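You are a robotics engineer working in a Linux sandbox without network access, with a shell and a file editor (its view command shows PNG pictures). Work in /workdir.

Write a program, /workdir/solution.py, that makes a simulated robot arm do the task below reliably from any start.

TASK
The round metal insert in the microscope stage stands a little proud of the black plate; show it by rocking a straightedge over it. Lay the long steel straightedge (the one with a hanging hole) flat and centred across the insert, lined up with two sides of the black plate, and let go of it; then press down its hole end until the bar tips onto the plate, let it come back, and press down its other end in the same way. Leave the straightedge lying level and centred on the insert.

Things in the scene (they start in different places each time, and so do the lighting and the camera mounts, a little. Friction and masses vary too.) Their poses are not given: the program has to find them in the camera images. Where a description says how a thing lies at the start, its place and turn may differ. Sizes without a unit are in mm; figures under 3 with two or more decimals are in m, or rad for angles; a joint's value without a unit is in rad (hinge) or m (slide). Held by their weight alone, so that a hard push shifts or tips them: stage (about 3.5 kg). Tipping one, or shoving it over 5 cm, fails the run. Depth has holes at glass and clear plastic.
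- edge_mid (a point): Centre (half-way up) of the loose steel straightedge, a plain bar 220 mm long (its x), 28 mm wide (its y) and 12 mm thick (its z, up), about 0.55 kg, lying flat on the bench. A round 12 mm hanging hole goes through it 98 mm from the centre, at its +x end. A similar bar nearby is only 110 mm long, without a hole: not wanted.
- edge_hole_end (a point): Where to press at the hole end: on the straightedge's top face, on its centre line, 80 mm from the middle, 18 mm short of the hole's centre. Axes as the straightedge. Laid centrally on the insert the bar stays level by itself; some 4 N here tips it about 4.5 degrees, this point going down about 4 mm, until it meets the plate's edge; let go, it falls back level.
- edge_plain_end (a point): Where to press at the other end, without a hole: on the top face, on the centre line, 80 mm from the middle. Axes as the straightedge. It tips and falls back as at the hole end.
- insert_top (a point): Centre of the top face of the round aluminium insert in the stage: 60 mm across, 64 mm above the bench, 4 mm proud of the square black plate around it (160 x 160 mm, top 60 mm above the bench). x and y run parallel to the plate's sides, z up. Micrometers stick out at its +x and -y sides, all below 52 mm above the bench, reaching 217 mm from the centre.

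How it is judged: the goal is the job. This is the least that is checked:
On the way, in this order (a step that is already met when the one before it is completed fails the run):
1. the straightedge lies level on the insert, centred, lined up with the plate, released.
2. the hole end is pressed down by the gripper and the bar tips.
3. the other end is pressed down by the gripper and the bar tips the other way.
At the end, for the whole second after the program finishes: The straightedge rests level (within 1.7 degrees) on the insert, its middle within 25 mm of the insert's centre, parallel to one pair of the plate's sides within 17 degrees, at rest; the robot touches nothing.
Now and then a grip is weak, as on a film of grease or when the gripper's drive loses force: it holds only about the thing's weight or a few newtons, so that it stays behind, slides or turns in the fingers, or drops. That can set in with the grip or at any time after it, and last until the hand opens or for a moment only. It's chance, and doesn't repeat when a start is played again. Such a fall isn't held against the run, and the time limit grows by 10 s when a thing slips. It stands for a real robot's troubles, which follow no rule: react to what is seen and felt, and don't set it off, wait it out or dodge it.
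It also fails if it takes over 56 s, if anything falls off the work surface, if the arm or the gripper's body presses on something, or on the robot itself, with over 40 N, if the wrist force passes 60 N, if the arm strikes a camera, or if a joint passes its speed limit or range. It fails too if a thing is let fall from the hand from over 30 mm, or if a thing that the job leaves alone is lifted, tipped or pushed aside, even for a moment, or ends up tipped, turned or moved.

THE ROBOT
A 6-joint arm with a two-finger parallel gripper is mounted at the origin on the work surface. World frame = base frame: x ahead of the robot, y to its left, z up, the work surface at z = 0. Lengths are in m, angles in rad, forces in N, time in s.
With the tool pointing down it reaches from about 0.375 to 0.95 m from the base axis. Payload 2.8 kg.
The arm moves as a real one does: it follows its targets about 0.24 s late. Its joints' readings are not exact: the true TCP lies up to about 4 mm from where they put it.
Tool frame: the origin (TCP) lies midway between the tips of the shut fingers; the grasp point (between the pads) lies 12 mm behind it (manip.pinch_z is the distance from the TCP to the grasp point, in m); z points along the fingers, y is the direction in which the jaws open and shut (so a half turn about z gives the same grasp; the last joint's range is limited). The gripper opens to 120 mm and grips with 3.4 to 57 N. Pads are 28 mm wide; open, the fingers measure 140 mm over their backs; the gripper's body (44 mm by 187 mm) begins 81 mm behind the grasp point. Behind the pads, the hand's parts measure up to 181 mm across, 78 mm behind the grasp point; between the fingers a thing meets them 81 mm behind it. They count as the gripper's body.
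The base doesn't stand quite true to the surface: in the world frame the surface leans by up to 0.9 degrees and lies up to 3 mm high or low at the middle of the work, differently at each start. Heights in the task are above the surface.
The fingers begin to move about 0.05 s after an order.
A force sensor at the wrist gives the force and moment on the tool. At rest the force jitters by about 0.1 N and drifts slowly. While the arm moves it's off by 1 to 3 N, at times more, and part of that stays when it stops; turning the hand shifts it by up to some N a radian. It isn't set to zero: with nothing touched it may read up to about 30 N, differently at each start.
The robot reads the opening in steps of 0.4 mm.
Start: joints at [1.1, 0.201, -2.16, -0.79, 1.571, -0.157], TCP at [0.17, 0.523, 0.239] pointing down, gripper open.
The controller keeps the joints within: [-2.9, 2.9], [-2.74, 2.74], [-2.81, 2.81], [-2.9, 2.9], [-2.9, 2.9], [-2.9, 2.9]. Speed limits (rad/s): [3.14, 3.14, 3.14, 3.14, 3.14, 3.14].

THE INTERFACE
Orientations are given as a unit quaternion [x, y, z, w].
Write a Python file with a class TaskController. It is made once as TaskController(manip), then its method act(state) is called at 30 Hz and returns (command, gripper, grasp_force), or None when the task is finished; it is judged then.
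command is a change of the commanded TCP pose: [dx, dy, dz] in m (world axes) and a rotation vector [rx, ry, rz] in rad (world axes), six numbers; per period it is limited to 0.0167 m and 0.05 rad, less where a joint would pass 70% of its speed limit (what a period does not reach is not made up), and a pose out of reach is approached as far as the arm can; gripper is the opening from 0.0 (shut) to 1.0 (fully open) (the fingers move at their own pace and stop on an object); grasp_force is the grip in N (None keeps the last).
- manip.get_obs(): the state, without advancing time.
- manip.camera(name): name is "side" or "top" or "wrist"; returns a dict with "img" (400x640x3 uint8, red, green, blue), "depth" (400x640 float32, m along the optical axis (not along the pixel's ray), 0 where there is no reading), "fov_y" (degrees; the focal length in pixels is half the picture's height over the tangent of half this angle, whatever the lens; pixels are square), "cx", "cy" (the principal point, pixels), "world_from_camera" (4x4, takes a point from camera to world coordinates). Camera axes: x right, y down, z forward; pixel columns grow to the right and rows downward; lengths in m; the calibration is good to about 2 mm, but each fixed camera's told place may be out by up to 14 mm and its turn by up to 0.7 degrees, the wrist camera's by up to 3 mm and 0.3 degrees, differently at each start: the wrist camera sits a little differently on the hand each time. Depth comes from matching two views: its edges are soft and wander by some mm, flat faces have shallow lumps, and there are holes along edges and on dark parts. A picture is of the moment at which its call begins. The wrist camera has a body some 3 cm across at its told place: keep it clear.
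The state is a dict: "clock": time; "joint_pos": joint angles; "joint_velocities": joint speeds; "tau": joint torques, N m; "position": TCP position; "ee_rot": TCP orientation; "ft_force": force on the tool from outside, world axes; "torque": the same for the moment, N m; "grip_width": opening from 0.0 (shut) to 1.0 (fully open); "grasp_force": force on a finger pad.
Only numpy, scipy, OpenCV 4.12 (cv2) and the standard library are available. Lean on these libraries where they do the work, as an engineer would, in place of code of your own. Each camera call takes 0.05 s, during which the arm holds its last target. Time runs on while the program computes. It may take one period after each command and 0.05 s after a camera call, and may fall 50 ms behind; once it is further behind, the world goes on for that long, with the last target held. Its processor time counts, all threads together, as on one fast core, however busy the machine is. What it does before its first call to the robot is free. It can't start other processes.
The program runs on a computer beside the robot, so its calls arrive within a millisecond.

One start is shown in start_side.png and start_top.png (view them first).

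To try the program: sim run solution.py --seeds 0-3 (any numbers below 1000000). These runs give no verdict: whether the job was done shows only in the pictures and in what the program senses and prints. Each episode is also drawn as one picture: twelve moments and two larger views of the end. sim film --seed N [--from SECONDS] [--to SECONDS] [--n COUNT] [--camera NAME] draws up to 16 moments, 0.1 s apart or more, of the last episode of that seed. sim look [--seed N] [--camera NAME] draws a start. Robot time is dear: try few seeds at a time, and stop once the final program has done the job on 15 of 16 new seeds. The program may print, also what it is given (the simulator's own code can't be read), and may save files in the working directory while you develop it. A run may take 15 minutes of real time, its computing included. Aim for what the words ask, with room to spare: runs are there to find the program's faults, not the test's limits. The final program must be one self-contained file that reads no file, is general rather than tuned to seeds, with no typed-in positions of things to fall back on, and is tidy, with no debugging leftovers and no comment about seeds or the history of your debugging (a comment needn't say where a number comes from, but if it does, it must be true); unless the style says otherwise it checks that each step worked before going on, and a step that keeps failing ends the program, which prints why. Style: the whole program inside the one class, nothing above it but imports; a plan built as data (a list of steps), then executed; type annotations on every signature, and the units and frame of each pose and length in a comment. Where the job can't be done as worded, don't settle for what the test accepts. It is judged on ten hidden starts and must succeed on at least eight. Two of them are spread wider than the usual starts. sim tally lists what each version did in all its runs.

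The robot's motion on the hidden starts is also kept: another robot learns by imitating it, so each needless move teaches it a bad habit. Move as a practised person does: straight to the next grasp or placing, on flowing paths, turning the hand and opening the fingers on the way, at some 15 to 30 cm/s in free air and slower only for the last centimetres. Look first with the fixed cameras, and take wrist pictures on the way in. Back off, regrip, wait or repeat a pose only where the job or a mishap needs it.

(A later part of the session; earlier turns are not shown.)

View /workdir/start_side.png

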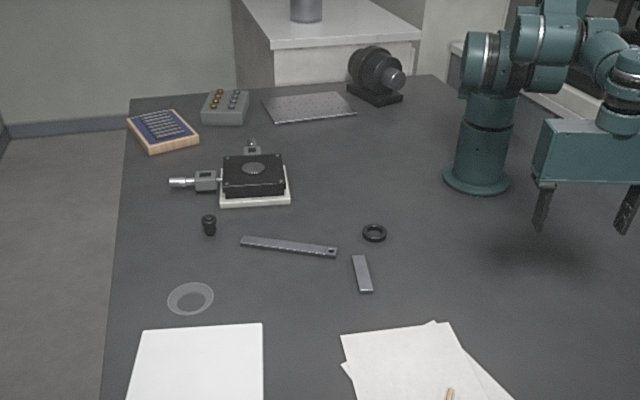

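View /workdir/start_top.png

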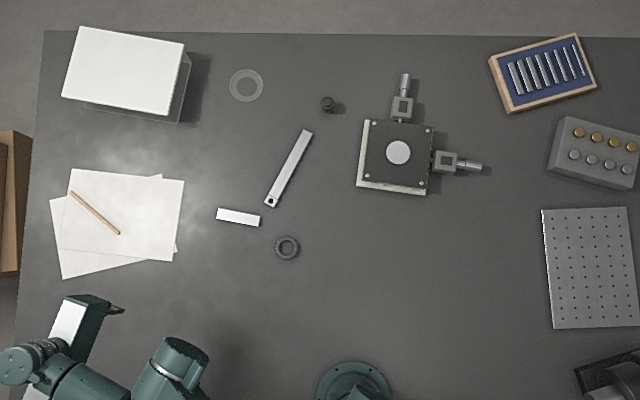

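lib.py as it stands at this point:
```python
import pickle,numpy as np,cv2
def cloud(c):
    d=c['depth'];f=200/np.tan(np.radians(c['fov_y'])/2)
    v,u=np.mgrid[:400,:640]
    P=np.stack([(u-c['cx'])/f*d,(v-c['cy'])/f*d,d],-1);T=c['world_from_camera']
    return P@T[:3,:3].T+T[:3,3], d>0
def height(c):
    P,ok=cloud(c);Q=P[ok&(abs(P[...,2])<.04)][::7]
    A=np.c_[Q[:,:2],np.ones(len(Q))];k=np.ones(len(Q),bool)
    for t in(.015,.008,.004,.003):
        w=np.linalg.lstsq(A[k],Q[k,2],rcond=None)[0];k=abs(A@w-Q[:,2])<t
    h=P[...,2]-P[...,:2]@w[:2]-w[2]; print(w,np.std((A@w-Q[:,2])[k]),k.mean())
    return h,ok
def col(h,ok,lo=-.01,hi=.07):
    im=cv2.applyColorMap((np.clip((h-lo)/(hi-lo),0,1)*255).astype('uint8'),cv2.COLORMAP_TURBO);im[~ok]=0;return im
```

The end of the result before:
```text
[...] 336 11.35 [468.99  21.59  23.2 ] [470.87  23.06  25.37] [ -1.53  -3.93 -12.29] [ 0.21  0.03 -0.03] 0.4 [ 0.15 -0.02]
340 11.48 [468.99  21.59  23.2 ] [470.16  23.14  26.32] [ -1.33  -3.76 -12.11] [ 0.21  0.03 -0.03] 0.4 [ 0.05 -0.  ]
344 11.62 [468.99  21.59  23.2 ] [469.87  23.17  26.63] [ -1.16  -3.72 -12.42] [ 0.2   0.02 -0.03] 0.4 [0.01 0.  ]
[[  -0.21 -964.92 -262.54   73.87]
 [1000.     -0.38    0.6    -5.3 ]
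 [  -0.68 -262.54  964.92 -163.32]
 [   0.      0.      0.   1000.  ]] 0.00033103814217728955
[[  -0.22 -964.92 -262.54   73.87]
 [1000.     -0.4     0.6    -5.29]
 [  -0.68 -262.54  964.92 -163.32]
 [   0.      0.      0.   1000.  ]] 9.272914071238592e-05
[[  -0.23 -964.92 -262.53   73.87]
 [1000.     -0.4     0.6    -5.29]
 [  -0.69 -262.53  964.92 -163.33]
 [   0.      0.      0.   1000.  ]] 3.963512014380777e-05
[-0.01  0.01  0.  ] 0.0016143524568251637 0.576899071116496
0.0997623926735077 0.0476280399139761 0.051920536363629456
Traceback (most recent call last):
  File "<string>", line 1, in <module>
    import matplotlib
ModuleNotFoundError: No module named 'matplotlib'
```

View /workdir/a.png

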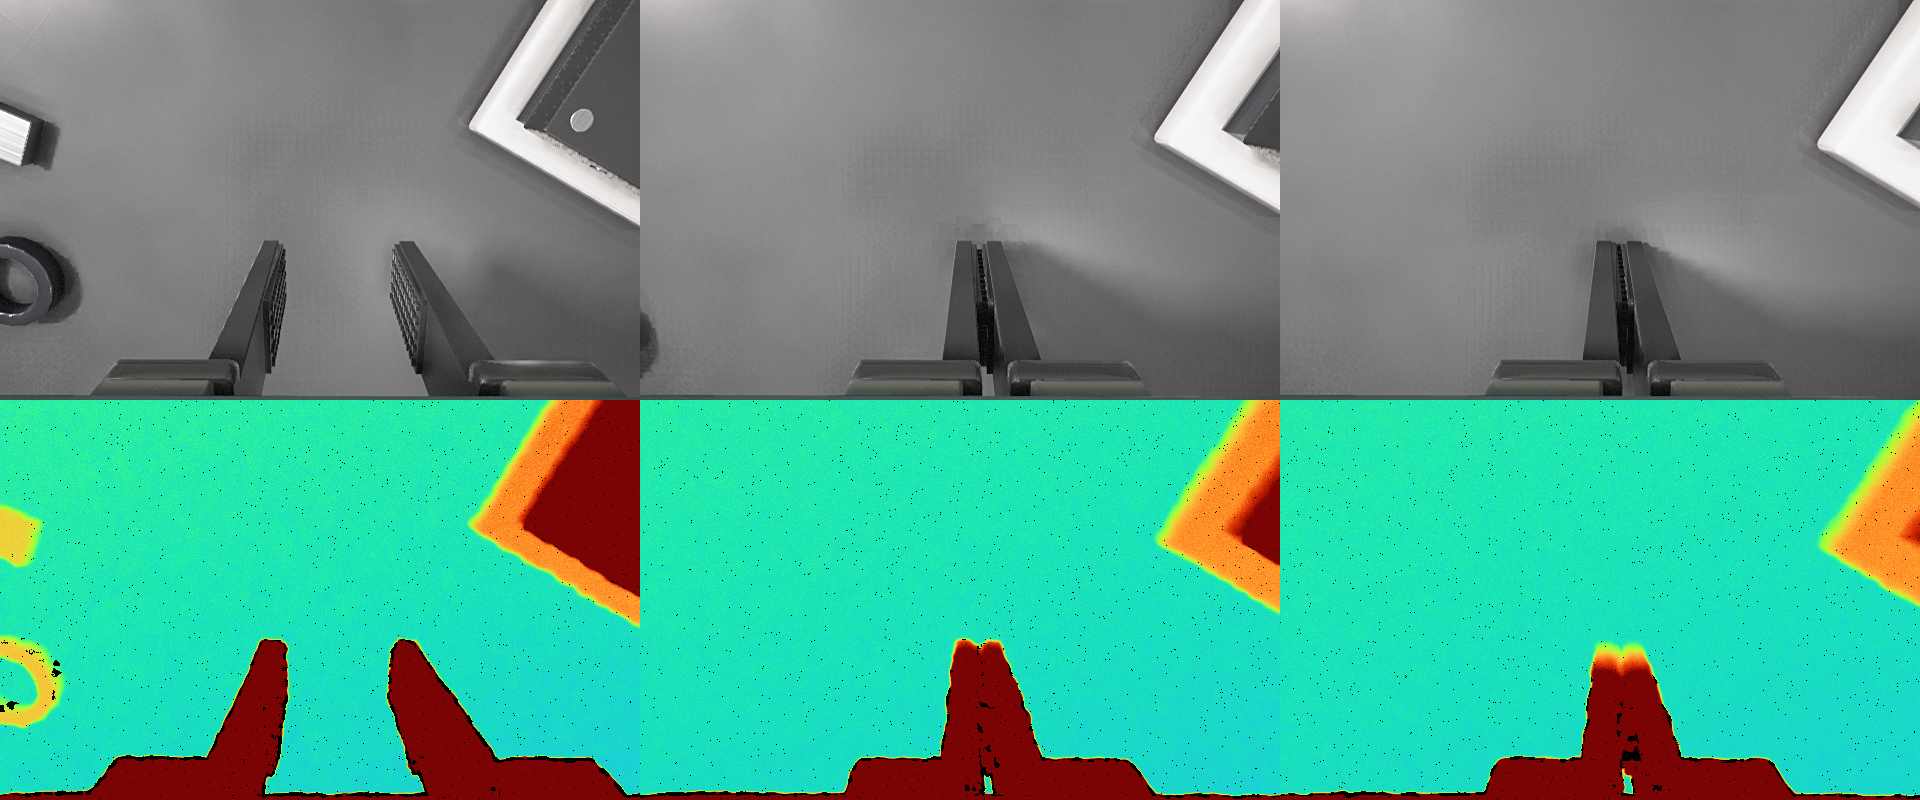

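```bash
cd /workdir; cat > solution.py <<'E'
from typing import Any, Callable, Generator, Iterator, NamedTuple, Optional

import cv2
import numpy as np
from numpy.lib.stride_tricks import sliding_window_view
from scipy.spatial.transform import Rotation


class TaskController:
    """Lays the straightedge across the stage's insert and rocks it to either side.

    Units are m, rad, N and s. A pose is a 4x4 matrix, in the world frame unless said otherwise.
      bar frame:   origin in the middle of the top face, x towards the hole, z up
      stage frame: origin in the middle of the insert's top, x and y along the plate, z up
      tool frame:  origin at the TCP, z along the fingers, y along the jaws' travel
    A step is a generator that yields once per control period.
    """

    # The things: sizes in m, in their own frames.
    BAR_LENGTH, BAR_WIDTH, BAR_THICKNESS = 0.220, 0.028, 0.012
    HOLE_X, HOLE_RADIUS = 0.098, 0.006
    PRESS_X = 0.080
    PLATE_SIDE, PLATE_HEIGHT = 0.160, 0.060
    INSERT_RADIUS, INSERT_PROUD = 0.030, 0.004

    # The robot.
    PERIOD = 1 / 30                         # s
    START_TARGET = (0.170, 0.523, 0.239)    # m, world: the commanded TCP at the start
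    FULL_OPENING = 0.120                    # m, along tool y
    FINGER_THICKNESS = 0.010                # m, along tool y
    PAD_WIDTH = 0.028                       # m, along tool x
    LAST_JOINT_RANGE = 2.55                 # rad, short of the limit
    FACE_DOWN = np.diag([1.0, -1.0, -1.0, 1.0])  # pose of a tool facing a thing, in its frame

    # How the job is done.
    FREE_SPEED, NEAR_SPEED = 0.26, 0.05     # m/s, in free air and over the last centimetres
    TURN_SPEED = 1.2                        # rad/s
    GRIP_FORCE = 40.0                       # N
    BUMP_FORCE = 12.0                       # N, an unplanned contact
    GRIP_DEPTH = 0.0085                     # m, fingertips below the bar's top face
    LOOK_HEIGHT = 0.18                      # m, TCP above the bar with all of it in the wrist view
    CARRY_CLEARANCE = 0.026                 # m, the bar's underside above the insert
    HOP_HEIGHT = 0.018                      # m, fingertips above the bar on the way to an end
    CELL = 0.004                            # m, side of a height map's cell, world x and y
    MAX_TRIES = 4

    class Failure(Exception):
        """A step did not do what it should."""

    class Step(NamedTuple):
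        name: str
        action: Callable[..., Iterator[None]]
        args: tuple = ()

    class View(NamedTuple):
        grey: np.ndarray        # brightness per pixel
        clear: np.ndarray       # 1 where the hand does not hide the scene
        blind: np.ndarray       # 1 in broad patches without depth, such as glass
        points: np.ndarray      # n x 3, m, world
        projection: np.ndarray  # 3 x 4, from world (m) to pixels
        tcp: np.ndarray         # TCP pose at the moment of the picture, m, world

    class Outline(NamedTuple):
        points: np.ndarray      # n x 2, m, in the thing's frame
        normals: np.ndarray     # n x 2, outward
        z: float                # m, in the thing's frame
        polarity: int           # 1: darker inside, -1: brighter inside, 0: either

    def __init__(self, manip: Any) -> None:
        self.manip = manip
        self.state: dict = {}
        self.forces: list[np.ndarray] = []          # latest wrist forces, N, world
        self.target = np.eye(4)                     # commanded TCP pose, m, world
        self.queue = np.zeros((0, 6))               # commands still to send, m and rad, world
        self.opening = self.FULL_OPENING            # m, ordered between the pads
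        self.bar = np.eye(4)                        # bar pose, m, world
        self.stage = np.eye(4)                      # stage pose, m, world
        self.held: Optional[np.ndarray] = None      # bar pose, m, tool frame, while gripped
        self.survey_corrected = False
        self.run = self._execute([
            self.Step("survey", self._survey),
            self.Step("pick", self._pick),
            self.Step("lay", self._lay),
            self.Step("release", self._release),
            self.Step("press hole end", self._press, (self.PRESS_X,)),
            self.Step("press plain end", self._press, (-self.PRESS_X,)),
            self.Step("withdraw", self._withdraw),
        ])

    def act(self, state: dict) -> Optional[tuple[np.ndarray, float, float]]:
        self.state = state
        self.forces = self.forces[-14:] + [np.asarray(state["ft_force"])]
        try:
            next(self.run)
        except StopIteration:
            return None
        command = self.queue[:1].sum(axis=0)
        self.queue = self.queue[1:]
        self.target = self._changed(self.target, command)
        return command, self.opening / self.FULL_OPENING, self.GRIP_FORCE

    def _execute(self, plan: list[Step]) -> Iterator[None]:
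        """Runs the plan; after a failure it resumes at the step that suits where the bar is."""
        self.target = self._pose(*self.START_TARGET, self._yaw(self._tcp())) @ self.FACE_DOWN
        names = [step.name for step in plan]
        failures = dict.fromkeys(names, 0)
        index = 0
        while index < len(plan):
            step = plan[index]
            try:
                yield from step.action(*step.args)
                index += 1
            except self.Failure as failure:
                print(f"{self.state['clock']:.1f} s: '{step.name}' failed: {failure}")
                failures[step.name] += 1
                self._brake()
                if failures[step.name] == self.MAX_TRIES:
                    print(f"Giving up: '{step.name}' failed {self.MAX_TRIES} times.")
                    yield from self._follow()
                    return
                if step.name != "survey":
                    index = names.index("pick" if self.held is None else "lay")
                yield
        print("Done: the straightedge rocked both ways and lies level on the insert.")

    # ---------------------------------------------------------------- steps

    def _survey(self) -> Iterator[None]:
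        """Finds the bar and the stage roughly, with the top camera."""
        view = self._look("top")
        bench = self._fit_plane(view.points[np.abs(view.points[:, 2]) < 0.04][::20])
        self.stage = self._find_stage(view, bench)
        self.bar = self._find_bar(view, self.stage[:2, 3], 0.8)
        for pose in (self.stage, self.bar):
            x, y, z = pose[:3, 3]
            pose[:] = self._pose(x, y, z - bench @ (x, y, 1.0), self._yaw(pose))
        yield

    def _pick(self) -> Iterator[None]:
        """Swings in over the bar, sights it with the wrist camera on the way down, and grips it."""
        view = yield from self._sight_bar()
        along, self.opening = self._finger_room(view)
        grasp = self._grasp_pose(along)
        self._move(grasp @ self._pose(z=-0.022), self.FREE_SPEED)
        yield from self._follow(leave=0.25)
        rest = self._rest_force()
        self._move(grasp, self.NEAR_SPEED, ramp=0.25)
        for _ in self._arrive(0.0015):
            self._check_bump(rest)
            yield
        self.opening = 0.0
        for _ in range(self._periods(0.8)):
            yield
            if self._bar_between_pads() and self.state["grasp_force"] > 0.6 * self.GRIP_FORCE:
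                break
        if not self._bar_between_pads():
            raise self.Failure("the fingers did not close on the bar")
        self.held = np.linalg.inv(self._tcp()) @ self.bar

    def _lay(self) -> Iterator[None]:
        """Carries the bar to the insert and sets it down, watching the grip all the way."""
        for _ in self._carry_and_lower():
            if not self._bar_between_pads():
                self.bar = self._levelled(self._tcp() @ self.held)
                self.bar[2, 3] = min(self.bar[2, 3], self.PLATE_HEIGHT)
                self.held = None
                raise self.Failure("the bar slipped out of the fingers")
            yield

    def _release(self) -> Iterator[None]:
        """Lets go, and checks how the bar lies while the fingers rise clear of it."""
        self.bar, self.held = self._tcp() @ self.held, None
        self.opening = self.BAR_WIDTH + 0.024
        yield from self._wait(0.15)
        self._rise_to(self.bar[2, 3] + self.HOP_HEIGHT, ramp=0.3)
        yield from self._follow(leave=0.15)
        if self._bar_between_pads():
            raise self.Failure("the fingers did not open")
        self._check_laid(self._look("wrist"), 0.0)

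    def _press(self, x: float) -> Iterator[None]:
        """Tips the bar onto the plate with shut fingers at x (m, bar frame), and lets it back."""
        spot = self._goal()
        spot[:3, 3] = (self.bar @ self._pose(x))[:3, 3]
        self._move(self._pose(z=self.HOP_HEIGHT) @ spot, self.FREE_SPEED)
        for _ in self._follow(leave=0.15):
            if self.state["position"][2] > self.bar[2, 3] + 0.004:
                self.opening = 0.0
            yield
        self.opening = 0.0
        self._move(self._pose(z=0.0045) @ spot, self.NEAR_SPEED, ramp=0.25)
        yield from self._follow(leave=0.05)

        rest = self._rest_force()[2]
        level_z = yield from self._creep(0.008, rest + 2.2, 0.014)
        tipping_force = self.state["ft_force"][2] - rest
        tipped_z = yield from self._creep(0.0025, rest + 9.0, 0.006)
        yield from self._wait(0.1)
        self._rise_to(level_z + 0.001, speed=0.015, ramp=0.1)
        yield from self._follow(leave=0.05)
        self._rise_to(spot[2, 3] + self.HOP_HEIGHT, ramp=0.3)
        yield from self._follow(leave=0.15)
        if level_z - tipped_z < 0.0015:
            raise self.Failure("the bar did not give way under the fingers")

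    def _withdraw(self) -> Iterator[None]:
        """Lifts the hand away, opening it for a last look at the bar."""
        self.opening = self.FULL_OPENING
        self._rise_to(self.bar[2, 3] + 0.09)
        yield from self._arrive(0.003)
        self._check_laid(self._look("wrist"), 0.02)

    # ---------------------------------------------------------------- parts of the steps

    def _sight_bar(self) -> Generator[None, None, View]:
        """Brings the wrist camera over the bar and measures the bar's pose."""
        expected = self.bar
        height = expected[2, 3] + self.LOOK_HEIGHT
        if self.survey_corrected:
            # After a mishap the hand is low among the things: it goes straight up first.
            self.opening = max(self._width(), self.BAR_WIDTH + 0.012)
            yield from self._wait(0.15)
            self._rise_to(height)
            yield from self._follow(leave=0.4)
            self.opening = self.FULL_OPENING
            return (yield from self._search_bar())
        above = self._grasp_pose(0.0) @ self._pose(x=0.015)
        above[2, 3] = height
        self._move(above, self.FREE_SPEED, ramp=0.55)
        yield from self._follow(leave=0.35)
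        self._rise_to(expected[2, 3] + 0.09)
        yield from self._wait(0.35)
        view = self._look("wrist")
        self.survey_corrected = True
        self.bar = self._towards_hole(view, self._find_bar(view, expected[:2, 3], 0.18))
        # The top camera is out by about as much at the stage as at the bar.
        self.stage[:2, 3] += self.bar[:2, 3] - expected[:2, 3]
        return view

    def _search_bar(self) -> Generator[None, None, View]:
        """Looks for a lost bar under the hand; a fixed camera helps out if it is not there."""
        for camera in ("side", "top", None):
            above = self._goal()
            above[:2, 3] = self.bar[:2, 3]
            self._move(self._levelled(above) @ self.FACE_DOWN, self.FREE_SPEED)
            yield from self._arrive(0.01)
            view = self._look("wrist")
            try:
                self.bar = self._towards_hole(view, self._find_bar(view, self.bar[:2, 3], 0.26))
                break
            except self.Failure:
                if camera is None:
                    raise
            try:
                self.bar = self._find_bar(self._look(camera), self.bar[:2, 3], 0.4)
            except self.Failure:
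                continue
        above = self._grasp_pose(0.0) @ self._pose(z=-0.10)
        self._move(above, self.FREE_SPEED)
        yield from self._follow(leave=0.4)
        return view

    def _carry_and_lower(self) -> Iterator[None]:
        """One arc from the grasp to the insert, corrected by a wrist picture near its end."""
        rest = self._rest_force()
        place = self._place_pose(self._tcp())
        above = self._pose(z=self.CARRY_CLEARANCE) @ place
        droop = abs((self._tcp() @ self.held)[2, 0]) * self.BAR_LENGTH / 2  # m, of the lower end
        self._rise_to(above[2, 3] + droop)
        yield from self._follow(leave=0.33)
        self._move(above, self.FREE_SPEED, ramp=0.5)
        for _ in self._follow(leave=0.1):
            self._check_bump(rest)
            yield
        self._rise_to(place[2, 3] + 0.014, speed=self.NEAR_SPEED, ramp=0.25)
        yield from self._wait(0.2)

        view = self._look("wrist")
        self.held = np.linalg.inv(view.tcp) @ self._refine_bar(view, view.tcp @ self.held, 0.0)
        self.stage = self._refine_stage(view, self.stage, 0.018)
        self._move(self._pose(z=0.0015) @ self._place_pose(view.tcp), self.NEAR_SPEED, ramp=0.3)
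        yield from self._follow(leave=0.05)
        yield from self._creep(0.003, self._rest_force()[2] + 3.0, 0.008)

    def _grasp_pose(self, along: float) -> np.ndarray:
        """TCP pose (m, world) that grips the bar at x = along (m, bar frame).

        Of the two ways round it takes the one with less turning, on to the stage included.
        """
        bar = self.bar if self._tilt(self.bar) > 0.05 else self._levelled(self.bar)
        tcp, options = self._tcp(), []
        for yaw in (0.0, np.pi):
            grasp = bar @ self._pose(along, 0.0, -self.GRIP_DEPTH, yaw) @ self.FACE_DOWN
            cost = min(self._turning([tcp, grasp, laid @ self.FACE_DOWN]) for laid in self._laid_poses())
            options.append((cost, yaw, grasp))
        return min(options)[2]

    def _place_pose(self, tcp: np.ndarray) -> np.ndarray:
        """TCP pose (m, world) that lays the held bar on the insert, turning least from tcp."""
        options = [laid @ np.linalg.inv(self.held) for laid in self._laid_poses()]
        return options[int(np.argmin([self._turning([tcp, option]) for option in options]))]

    def _laid_poses(self) -> list[np.ndarray]:
        """The four bar poses (m, world) that are centred on the insert and square to the plate."""
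        return [self.stage @ self._pose(z=self.BAR_THICKNESS, yaw=k * np.pi / 2) for k in range(4)]

    def _turning(self, path: list[np.ndarray]) -> float:
        """Turn (rad) along TCP poses (m, world), plus a penalty for overrunning the last joint."""
        joint, cost = self.state["joint_pos"][5], 0.0
        for a, b in zip(path, path[1:]):
            turn = self._wrapped(self._yaw(b) - self._yaw(a))
            swing = self._wrapped(np.arctan2(b[1, 3], b[0, 3]) - np.arctan2(a[1, 3], a[0, 3]))
            joint += swing - turn
            cost += abs(turn) + 20.0 * max(0.0, abs(joint) - self.LAST_JOINT_RANGE)
        return cost

    def _check_laid(self, view: View, slack: float) -> None:
        """Fails unless the bar lies level, centred and square. slack: m, search along bar x."""
        self.bar = self._refine_bar(view, self.bar, slack)
        self.stage = self._refine_stage(view, self.stage, 0.008)
        on_stage = np.linalg.inv(self.stage) @ self.bar
        offset, tilt = np.hypot(*on_stage[:2, 3]), abs(np.arcsin(on_stage[2, 0]))
        skew = abs(self._wrapped(4 * self._yaw(on_stage))) / 4
        if offset > 0.010 or tilt > 0.025 or skew > 0.12:
            raise self.Failure(f"the bar lies {offset * 1000:.0f} mm off centre, tilted by "
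                               f"{np.degrees(tilt):.1f} and askew by {np.degrees(skew):.1f} degrees")

    def _check_bump(self, rest: np.ndarray) -> None:
        """Backs off and fails if the wrist force has strayed far from rest (N, world)."""
        push = self.state["ft_force"] - rest
        if max(np.hypot(*push[:2]), push[2]) > self.BUMP_FORCE:
            back = self.state["position"] + 0.004 * push / np.linalg.norm(push) - self.target[:3, 3]
            count = int(np.linalg.norm(back) / 0.012) + 1
            self.queue = np.tile(np.r_[back / count, 0.0, 0.0, 0.0], (count, 1))
            raise self.Failure("the hand ran into something")

    # ---------------------------------------------------------------- motion and touch

    def _move(self, pose: np.ndarray, speed: float, ramp: float = 0.4) -> None:
        """Adds a stroke to pose (m, world) at speed (m/s), eased in and out over ramp (s).

        It is laid over what is left of earlier strokes, which rounds the corner between them.
        """
        goal = self._goal()
        shift = pose[:3, 3] - goal[:3, 3]
        turn = Rotation.from_matrix(pose[:3, :3] @ goal[:3, :3].T).as_rotvec()
        cruise = max(np.linalg.norm(shift) / speed, np.linalg.norm(turn) / self.TURN_SPEED)
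        profile = np.convolve(np.ones(self._periods(cruise)), np.hanning(self._periods(ramp) + 2)[1:-1])
        queue = np.zeros((max(len(profile), len(self.queue)), 6))
        queue[:len(self.queue)] = self.queue
        queue[:len(profile)] += np.outer(profile / profile.sum(), np.r_[shift, turn])
        self.queue = queue

    def _rise_to(self, z: float, speed: float = FREE_SPEED, ramp: float = 0.4) -> None:
        """Adds a vertical stroke to height z (m, world); speed in m/s, ramp in s."""
        pose = self._goal()
        pose[2, 3] = z
        self._move(pose, speed, ramp)

    def _brake(self) -> None:
        """Cuts a long queue short with a smooth stop."""
        if len(self.queue) > 8:
            self.queue = np.outer(np.linspace(1.0, 0.0, 8)[1:-1], self.queue[0])

    def _follow(self, leave: float = 0.0) -> Iterator[None]:
        """Sends the queue until only leave (s) of it remains."""
        while len(self.queue) * self.PERIOD > leave:
            yield

    def _arrive(self, tolerance: float) -> Iterator[None]:
        """Sends the queue and lets the lagging arm come within tolerance (m) of its target."""
        yield from self._follow()
        for _ in range(self._periods(0.6)):
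            if np.linalg.norm(self.state["position"] - self.target[:3, 3]) < tolerance:
                return
            yield

    def _wait(self, duration: float) -> Iterator[None]:
        """Lets duration (s) pass while the queue runs on."""
        for _ in range(self._periods(duration)):
            yield

    def _creep(self, speed: float, force: float, reach: float) -> Generator[None, None, float]:
        """Sinks at speed (m/s), by reach (m) at most, until the wrist reads force (N, world z).

        Returns the TCP's height (m, world) at that moment.
        """
        queue = np.tile([0.0, 0.0, -speed * self.PERIOD, 0.0, 0.0, 0.0], (self._periods(reach / speed), 1))
        queue[:len(self.queue)] += self.queue
        self.queue = queue
        for _ in self._follow():
            yield
            if min(self.forces[-1][2], self.forces[-2][2]) > force:
                self.queue = np.zeros((0, 6))
                return float(self.state["position"][2])
        raise self.Failure("nothing was felt where contact was due")

    def _rest_force(self) -> np.ndarray:
        """The wrist force (N, world) over the last half second."""
        return np.median(self.forces, axis=0)

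    def _width(self) -> float:
        """The opening between the pads, m."""
        return self.state["grip_width"] * self.FULL_OPENING

    def _bar_between_pads(self) -> bool:
        return abs(self._width() - self.BAR_WIDTH) < 0.004

    def _tcp(self) -> np.ndarray:
        """The measured TCP pose, m, world."""
        pose = self._pose(*self.state["position"])
        pose[:3, :3] = Rotation.from_quat(self.state["ee_rot"]).as_matrix()
        return pose

    def _goal(self) -> np.ndarray:
        """The TCP pose (m, world) at which the queue ends."""
        return self._changed(self.target, self.queue.sum(axis=0))

    def _periods(self, duration: float) -> int:
        """Control periods in duration (s), at least one."""
        return max(1, int(np.ceil(duration / self.PERIOD - 1e-6)))

    # ---------------------------------------------------------------- vision

    def _look(self, camera: str) -> View:
        """Takes a picture and turns its depth into points, leaving out the hand."""
        self.state = self.manip.get_obs()
        shot = self.manip.camera(camera)
        depth, placement, tcp = shot["depth"], np.asarray(shot["world_from_camera"]), self._tcp()
        focal = depth.shape[0] / 2 / np.tan(np.radians(shot["fov_y"]) / 2)
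        lens = np.array([[focal, 0.0, shot["cx"]], [0.0, focal, shot["cy"]], [0.0, 0.0, 1.0]])
        projection = lens @ np.linalg.inv(placement)[:3]
        clear, stride = np.ones(depth.shape, np.uint8), 1
        if camera == "wrist":
            clear, stride = 1 - self._hand_mask(depth, projection @ tcp), 2
        blind = cv2.morphologyEx((depth == 0) * clear, cv2.MORPH_OPEN, np.ones((7, 7), np.uint8))
        rows, cols = stride * np.array(np.nonzero(((depth > 0) * clear)[::stride, ::stride]))
        rays = np.column_stack([cols, rows, np.ones(len(rows))]) @ (placement[:3, :3] @ np.linalg.inv(lens)).T
        points = placement[:3, 3] + rays * depth[rows, cols, None]
        grey = cv2.cvtColor(shot["img"], cv2.COLOR_RGB2GRAY).astype(np.float32)
        return self.View(grey, clear, blind, points, projection, tcp)

    def _hand_mask(self, depth: np.ndarray, projection: np.ndarray) -> np.ndarray:
        """1 where the wrist camera sees the hand. projection: from the tool frame (m) to pixels."""
        mask = cv2.dilate(((depth > 0) & (depth < 0.11)).astype(np.uint8), np.ones((15, 15), np.uint8))
        inner, half = self._width() / 2, self.PAD_WIDTH / 2 + 0.003
        section = [(inner - 0.003, 0.003), (inner + 0.013, 0.003),  # a finger's y and z, m, tool frame
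                   (inner - 0.003, -0.09), (inner + 0.018, -0.09)]
        for side in (-1, 1):
            corners = np.array([(x, side * y, z, 1.0) for x in (-half, half) for y, z in section]) @ projection.T
            cv2.fillConvexPoly(mask, cv2.convexHull((corners[:, :2] / corners[:, 2:]).astype(np.int32)), 1)
        return mask

    def _find_stage(self, view: View, bench: np.ndarray) -> np.ndarray:
        """Stage pose (m, world): the square of the plate's size and height. bench: a plane, world."""
        points = view.points.copy()
        points[:, 2] -= points[:, :2] @ bench[:2] + bench[2]
        heights = self._height_map(points, np.zeros(2), 1.1)
        mask = (np.abs(heights - self.PLATE_HEIGHT) < 0.011).astype(np.uint8)
        mask = cv2.morphologyEx(mask, cv2.MORPH_CLOSE, np.ones((3, 3), np.uint8))
        outlines = cv2.findContours(mask, cv2.RETR_EXTERNAL, cv2.CHAIN_APPROX_SIMPLE)[0]
        cv2.drawContours(mask, outlines, -1, 1, cv2.FILLED)
        mask = cv2.morphologyEx(mask, cv2.MORPH_OPEN, cv2.getStructuringElement(cv2.MORPH_ELLIPSE, (19, 19)))
        options = []
        for contour in cv2.findContours(mask, cv2.RETR_EXTERNAL, cv2.CHAIN_APPROX_SIMPLE)[0]:
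            centre, sides, angle = cv2.minAreaRect(contour)
            options.append((np.abs(np.array(sides) * self.CELL - self.PLATE_SIDE).max(), centre, angle))
        if not options or min(options)[0] > 0.025:
            raise self.Failure("the stage is not to be seen")
        _, centre, angle = min(options)
        x, y = (np.array(centre) - len(heights) // 2) * self.CELL
        z = bench @ (x, y, 1.0) + self.PLATE_HEIGHT + self.INSERT_PROUD
        return self._match(view, self._pose(x, y, z, np.radians(angle)), self._stage_outlines(), (0.014, 0.014, 0.25))[0]

    def _refine_stage(self, view: View, stage: np.ndarray, slack: float) -> np.ndarray:
        """Improves a stage pose (m, world) that is out by up to slack (m) sideways."""
        local = self._into(stage, view.points)
        on_plate = ((np.abs(local[:, :2]).max(axis=1) < self.PLATE_SIDE / 2 - 0.012)
                    & (np.hypot(local[:, 0], local[:, 1]) > self.INSERT_RADIUS + 0.008)
                    & (np.abs(local[:, 2] + self.INSERT_PROUD) < 0.014))
        stage = self._onto(stage, self._fit_plane(local[on_plate][::4])) @ self._pose(z=self.INSERT_PROUD)
        return self._match(view, stage, self._stage_outlines(), (slack, slack, 0.07))[0]

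    def _stage_outlines(self) -> list[Outline]:
        return [self._rectangle(self.PLATE_SIDE, self.PLATE_SIDE, -self.INSERT_PROUD, 1),
                self._circle(self.INSERT_RADIUS, -1)]

    def _find_bar(self, view: View, centre: np.ndarray, reach: float) -> np.ndarray:
        """Bar pose (m, world), either way round: the best ridge of the bar's length and width.

        The search covers reach (m) around centre (m, world x and y).
        """
        heights = self._height_map(view.points, centre, reach)
        middle, length = len(heights) // 2, round(self.BAR_LENGTH / self.CELL)
        options = []
        for degrees in range(0, 180, 3):
            warp = cv2.getRotationMatrix2D((middle, middle), degrees, 1.0)
            turned = cv2.warpAffine(heights, warp, heights.shape, borderValue=-1.0)
            crest = np.minimum(np.minimum(turned[4:-8], turned[8:-4]), turned[6:-6])
            flanks = np.maximum(turned[:-12], turned[12:])
            ridge = np.clip((crest - flanks) / 0.008, 0.0, 1.0) * (crest < 0.15)
            _, share, _, (col, row) = cv2.minMaxLoc(cv2.blur(ridge, (length, 1), borderType=cv2.BORDER_CONSTANT))
            cell = cv2.invertAffineTransform(warp) @ (col, row + 6, 1.0)
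            z = np.median(crest[row, max(col - 5, 0):col + 6])
            options.append((share, degrees, *(centre + (cell - middle) * self.CELL), z))
        share, degrees, x, y, z = max(options)
        if share < 0.7:
            raise self.Failure("the straightedge is not to be seen")
        return self._refine_bar(view, self._pose(x, y, z, np.radians(degrees)), 0.03)

    def _refine_bar(self, view: View, bar: np.ndarray, slack: float) -> np.ndarray:
        """Improves a bar pose (m, world) that is out by up to slack (m) along its length."""
        outline = self._rectangle(self.BAR_LENGTH, self.BAR_WIDTH, 0.0, 0)
        bar = self._onto(bar, self._bar_face(view, bar) * (1, 0, 1))
        bar = self._match(view, bar, [outline], (slack, 0.008, 0.07))[0]
        face = self._bar_face(view, bar)
        # So narrow a face shows only a marked roll.
        return self._onto(bar, face * (1, abs(face[1]) > 0.12, 1))

    def _bar_face(self, view: View, bar: np.ndarray) -> np.ndarray:
        """The plane of the top face, in the frame of the rough pose bar (m, world)."""
        local = self._into(bar, view.points)
        return self._fit_plane(local[(np.abs(local) < (0.085, 0.008, 0.06)).all(axis=1)])

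    def _towards_hole(self, view: View, bar: np.ndarray) -> np.ndarray:
        """The bar pose (m, world), turned round if need be so that x points to the hole."""
        ways = [bar, bar @ self._pose(yaw=np.pi)]
        rim = self._circle(self.HOLE_RADIUS, 0)
        scores = [self._match(view, way @ self._pose(self.HOLE_X), [rim], (0.002, 0.002, 0.0))[1] for way in ways]
        if max(scores) < max(0.25, 1.3 * min(scores)):
            raise self.Failure("the hanging hole is not to be seen")
        return ways[int(np.argmax(scores))]

    def _finger_room(self, view: View) -> tuple[float, float]:
        """Where to grip (m, bar x), as near the middle as neighbours allow, and the opening (m)."""
        local = self._into(self.bar, view.points)
        rows, cols = np.nonzero(self._rectified(view, view.blind, self.bar, (80, 60)))
        things = np.vstack([local[local[:, 2] > -self.BAR_THICKNESS / 2, :2],
                            np.column_stack([cols - 80, rows - 60]) / 1000])
        things = things[np.abs(things[:, 1]) > self.BAR_WIDTH / 2 + 0.005]
        options = []
        for along in (0.0, -0.015, 0.015, -0.03, 0.03, -0.045, 0.045):
            beside = np.sort(np.abs(things[np.abs(things[:, 0] - along) < self.PAD_WIDTH / 2 + 0.005, 1]))
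            nearest = beside[8] if len(beside) > 8 else np.inf  # m, bar y; skips stray points
            play = nearest - self.BAR_WIDTH / 2 - self.FINGER_THICKNESS
            options.append((min(play, 0.008), -abs(along), along, play))
        _, _, along, play = max(options)
        if play < 0.003:
            raise self.Failure("there is no room for the fingers beside the bar")
        return along, self.BAR_WIDTH + min(play, 0.028)

    def _match(self, view: View, pose: np.ndarray, outlines: list[Outline],
               slack: tuple[float, float, float]) -> tuple[np.ndarray, float]:
        """Slides and turns pose (m, world) until the outlines lie on edges in the picture.

        slack bounds the search: x, y (m) and yaw (rad) in the frame of pose.
        Returns the pose and the mean edge strength there, from 0 to 1.
        """
        reach = np.rint(np.array(slack[:2]) * 1000).astype(int)  # mm
        yaws = np.linspace(-slack[2], slack[2], 2 * round(slack[2] / 0.008) + 1)
        window = tuple(2 * reach[::-1] + 1)
        score = np.zeros((len(yaws), *window))
        for outline in outlines:
            half = reach + int(np.linalg.norm(outline.points, axis=1).max() * 1000) + 4  # mm
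            edges = self._edges(view, pose @ self._pose(z=outline.z), tuple(half))
            windows = sliding_window_view(edges, window, axis=(1, 2))
            for k, yaw in enumerate(yaws):
                turn = self._pose(yaw=yaw)[:2, :2].T
                cols, rows = (np.rint(outline.points @ turn * 1000).astype(int) + half - reach).T
                across = np.einsum("cnij,nc->nij", windows[:, rows, cols], np.float32(outline.normals @ turn))
                across = across * outline.polarity if outline.polarity else np.abs(across)
                score[k] += across.mean(axis=0) / len(outlines)
        k, row, col = np.unravel_index(score.argmax(), score.shape)
        return pose @ self._pose((col - reach[0]) / 1000, (row - reach[1]) / 1000, 0.0, yaws[k]), score.max()

    def _edges(self, view: View, pose: np.ndarray, half: tuple[int, int]) -> np.ndarray:
        """Brightness gradients (x and y, of length under 1) of a patch as given by _rectified."""
        patch = cv2.GaussianBlur(np.log(self._rectified(view, view.grey, pose, half) + 20.0), (0, 0), 1.0)
        gradient = np.array([cv2.Sobel(patch, cv2.CV_32F, 1, 0), cv2.Sobel(patch, cv2.CV_32F, 0, 1)])
        clear = cv2.erode(self._rectified(view, view.clear, pose, half), np.ones((7, 7), np.uint8))
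        return gradient * clear / (cv2.magnitude(*gradient) + 0.4)

    def _rectified(self, view: View, image: np.ndarray, pose: np.ndarray, half: tuple[int, int]) -> np.ndarray:
        """The image laid on the xy plane of pose (m, world): 1 mm a pixel, half (mm) to each side."""
        from_patch = np.array([[1, 0, -half[0]], [0, 1, -half[1]], [0, 0, 0], [0, 0, 1000]]) / 1000
        size = (2 * int(half[0]) + 1, 2 * int(half[1]) + 1)
        return cv2.warpPerspective(image, view.projection @ pose @ from_patch, size,
                                   flags=cv2.INTER_LINEAR | cv2.WARP_INVERSE_MAP)

    def _height_map(self, points: np.ndarray, centre: np.ndarray, reach: float) -> np.ndarray:
        """Mean z (m) per cell within reach (m) of centre (m, world); rows along y, -1 if unseen."""
        middle = round(reach / self.CELL)
        size = 2 * middle + 1
        cols, rows = (np.rint((points[:, :2] - centre) / self.CELL).astype(int) + middle).T
        inside = (cols >= 0) & (cols < size) & (rows >= 0) & (rows < size) & (points[:, 2] > -0.05)
        cells = (rows * size + cols)[inside]
        counts = np.bincount(cells, minlength=size * size)
        sums = np.bincount(cells, points[inside, 2], size * size)
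        heights = np.where(counts > 0, sums / np.maximum(counts, 1), -1.0)
        return cv2.medianBlur(heights.reshape(size, size).astype(np.float32), 3)

    def _fit_plane(self, points: np.ndarray) -> np.ndarray:
        """(a, b, c) of the plane z = a x + b y + c through most of the points (m, any frame)."""
        if len(points) < 30:
            raise self.Failure("too little of a surface is to be seen")
        terms = np.column_stack([points[:, :2], np.ones(len(points))])
        keep = np.ones(len(points), bool)
        for _ in range(6):
            plane = np.linalg.lstsq(terms[keep], points[keep, 2], rcond=None)[0]
            misses = np.abs(terms @ plane - points[:, 2])
            keep = misses <= 2.5 * np.median(misses)
        return plane

    def _rectangle(self, length: float, width: float, z: float, polarity: int) -> Outline:
        """A centred rectangle; length (x), width (y) and z in m, in the thing's frame."""
        half, points, normals = np.array([length, width]) / 2, [], []
        for normal in np.array([(1, 0), (-1, 0), (0, 1), (0, -1)]):
            side = np.abs(normal[::-1])
            for share in np.linspace(-0.9, 0.9, max(12, round(side @ half / 0.0025))):
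                points.append((normal + share * side) * half)
                normals.append(normal)
        return self.Outline(np.array(points), np.array(normals), z, polarity)

    def _circle(self, radius: float, polarity: int) -> Outline:
        """A circle of radius (m) about the origin of the thing's frame."""
        angles = np.linspace(0.0, 2 * np.pi, 72, endpoint=False)
        normals = np.column_stack([np.cos(angles), np.sin(angles)])
        return self.Outline(radius * normals, normals, 0.0, polarity)

    # ---------------------------------------------------------------- geometry

    @staticmethod
    def _pose(x: float = 0.0, y: float = 0.0, z: float = 0.0, yaw: float = 0.0) -> np.ndarray:
        """The pose at x, y, z (m), turned by yaw (rad) about z, in any frame."""
        c, s = np.cos(yaw), np.sin(yaw)
        return np.array([[c, -s, 0.0, x], [s, c, 0.0, y], [0.0, 0.0, 1.0, z], [0.0, 0.0, 0.0, 1.0]])

    @staticmethod
    def _changed(pose: np.ndarray, change: np.ndarray) -> np.ndarray:
        """The pose (m, world) after a shift (m) and a rotation vector (rad), both in world axes."""
        result = pose.copy()
        result[:3, 3] += change[:3]
        result[:3, :3] = Rotation.from_rotvec(change[3:]).as_matrix() @ pose[:3, :3]
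        return result

    def _onto(self, pose: np.ndarray, plane: np.ndarray) -> np.ndarray:
        """The pose (m, world) raised and tilted onto a plane given in its own frame (m)."""
        step = self._pose(z=plane[2])
        step[:3, :3] = Rotation.align_vectors([[-plane[0], -plane[1], 1.0]], [[0.0, 0.0, 1.0]])[0].as_matrix()
        return pose @ step

    def _levelled(self, pose: np.ndarray) -> np.ndarray:
        """The pose (m, world) with its z straight up."""
        return self._pose(*pose[:3, 3], self._yaw(pose))

    @staticmethod
    def _into(pose: np.ndarray, points: np.ndarray) -> np.ndarray:
        """World points (m) in the frame of pose (m, world)."""
        return (points - pose[:3, 3]) @ pose[:3, :3]

    @staticmethod
    def _yaw(pose: np.ndarray) -> float:
        """Heading (rad) of the pose's x axis, in the frame the pose is given in."""
        return float(np.arctan2(pose[1, 0], pose[0, 0]))

    @staticmethod
    def _tilt(pose: np.ndarray) -> float:
        """Angle (rad) between the pose's z axis and world z."""
        return float(np.arccos(np.clip(pose[2, 2], -1.0, 1.0)))

    @staticmethod
    def _wrapped(angle: float) -> float:
        """The angle (rad) within half a turn of zero."""
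        return (angle + np.pi) % (2 * np.pi) - np.pi
E
cat > off.py <<'E'
from lib import *
import time
from solution import TaskController as T
class M:
    def __init__(s,d): s.d=d
    def get_obs(s): return s.d['st']
    def camera(s,n): return s.d[n]
def draw(im,P,pose,o,c):
    p=np.c_[o.points,np.full(len(o.points),o.z),np.ones(len(o.points))]@(P@pose).T
    for u,v in p[:,:2]/p[:,2:]: cv2.circle(im,(int(round(u*2+.5)),int(round(v*2+.5))),1,c,-1)
if __name__=='__main__':
  ims=[]
  for i in range(16):
    d=pickle.load(open(f'd/{i}.pkl','rb'));c=T(M(d));t=time.process_time()
    v=c._look('top');b=c._fit_plane(v.points[np.abs(v.points[:,2])<.04][::20]);s=c._find_stage(v,b);bar=c._find_bar(v,s[:2,3],.8)
    t=time.process_time()-t
    try: sb=c._find_bar(c._look('side'),bar[:2,3],.4)[:3,3].round(3)
    except Exception as e: sb=e
    print(i,s[:3,3].round(3),bar[:3,3].round(3),sb,round(t,2))
    im=cv2.resize(d['top']['img'][:,:,::-1],None,fx=2,fy=2)
    for o in c._stage_outlines(): draw(im,v.projection,s,o,(0,0,255))
    draw(im,v.projection,bar,c._rectangle(.22,.028,0,0),(0,255,0));ims.append(im[180:540,340:1020])
  ims+=ims[:2]
  cv2.imwrite('a.png',np.vstack([np.hstack(ims[i:i+3]) for i in range(0,18,3)]))
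E
OMP_NUM_THREADS=1 python3 off.py
```

View /workdir/a.png

```text
0 [ 0.562 -0.23   0.073] [0.607 0.187 0.025] the straightedge is not to be seen 0.18
1 [ 0.594 -0.163  0.05 ] [ 0.608  0.117 -0.   ] [0.614 0.095 0.006] 0.16
2 [ 0.615 -0.145  0.071] [0.559 0.347 0.026] [0.562 0.352 0.001] 0.16
3 [ 0.544 -0.094  0.073] [0.682 0.17  0.02 ] [0.681 0.185 0.018] 0.17
4 [ 0.673 -0.133  0.054] [0.563 0.25  0.002] [0.574 0.241 0.003] 0.16
5 [ 0.546 -0.188  0.049] [0.511 0.111 0.001] [0.515 0.114 0.007] 0.16
6 [ 0.486 -0.083  0.074] [0.473 0.255 0.021] [0.481 0.282 0.018] 0.16
7 [ 0.474 -0.058  0.068] [0.63  0.175 0.021] [0.638 0.19  0.018] 0.16
8 [ 0.637 -0.045  0.071] [0.541 0.312 0.018] [0.532 0.306 0.016] 0.17
9 [ 0.652 -0.25   0.067] [0.466 0.304 0.013] [ 0.456  0.308 -0.005] 0.16
10 [ 0.514 -0.219  0.058] [0.563 0.366 0.013] [0.563 0.381 0.013] 0.16
11 [ 0.593 -0.171  0.057] [0.442 0.221 0.002] [0.471 0.214 0.012] 0.17
12 [ 0.627 -0.178  0.059] [0.552 0.341 0.006] [0.555 0.338 0.02 ] 0.17
13 [ 0.619 -0.11   0.07 ] [0.607 0.186 0.02 ] [0.593 0.18  0.018] 0.17
14 [ 0.628 -0.058  0.065] [0.577 0.319 0.01 ] [0.591 0.302 0.009] 0.16
15 [ 0.497 -0.144  0.058] [0.419 0.259 0.013] [0.415 0.263 0.009] 0.17
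```

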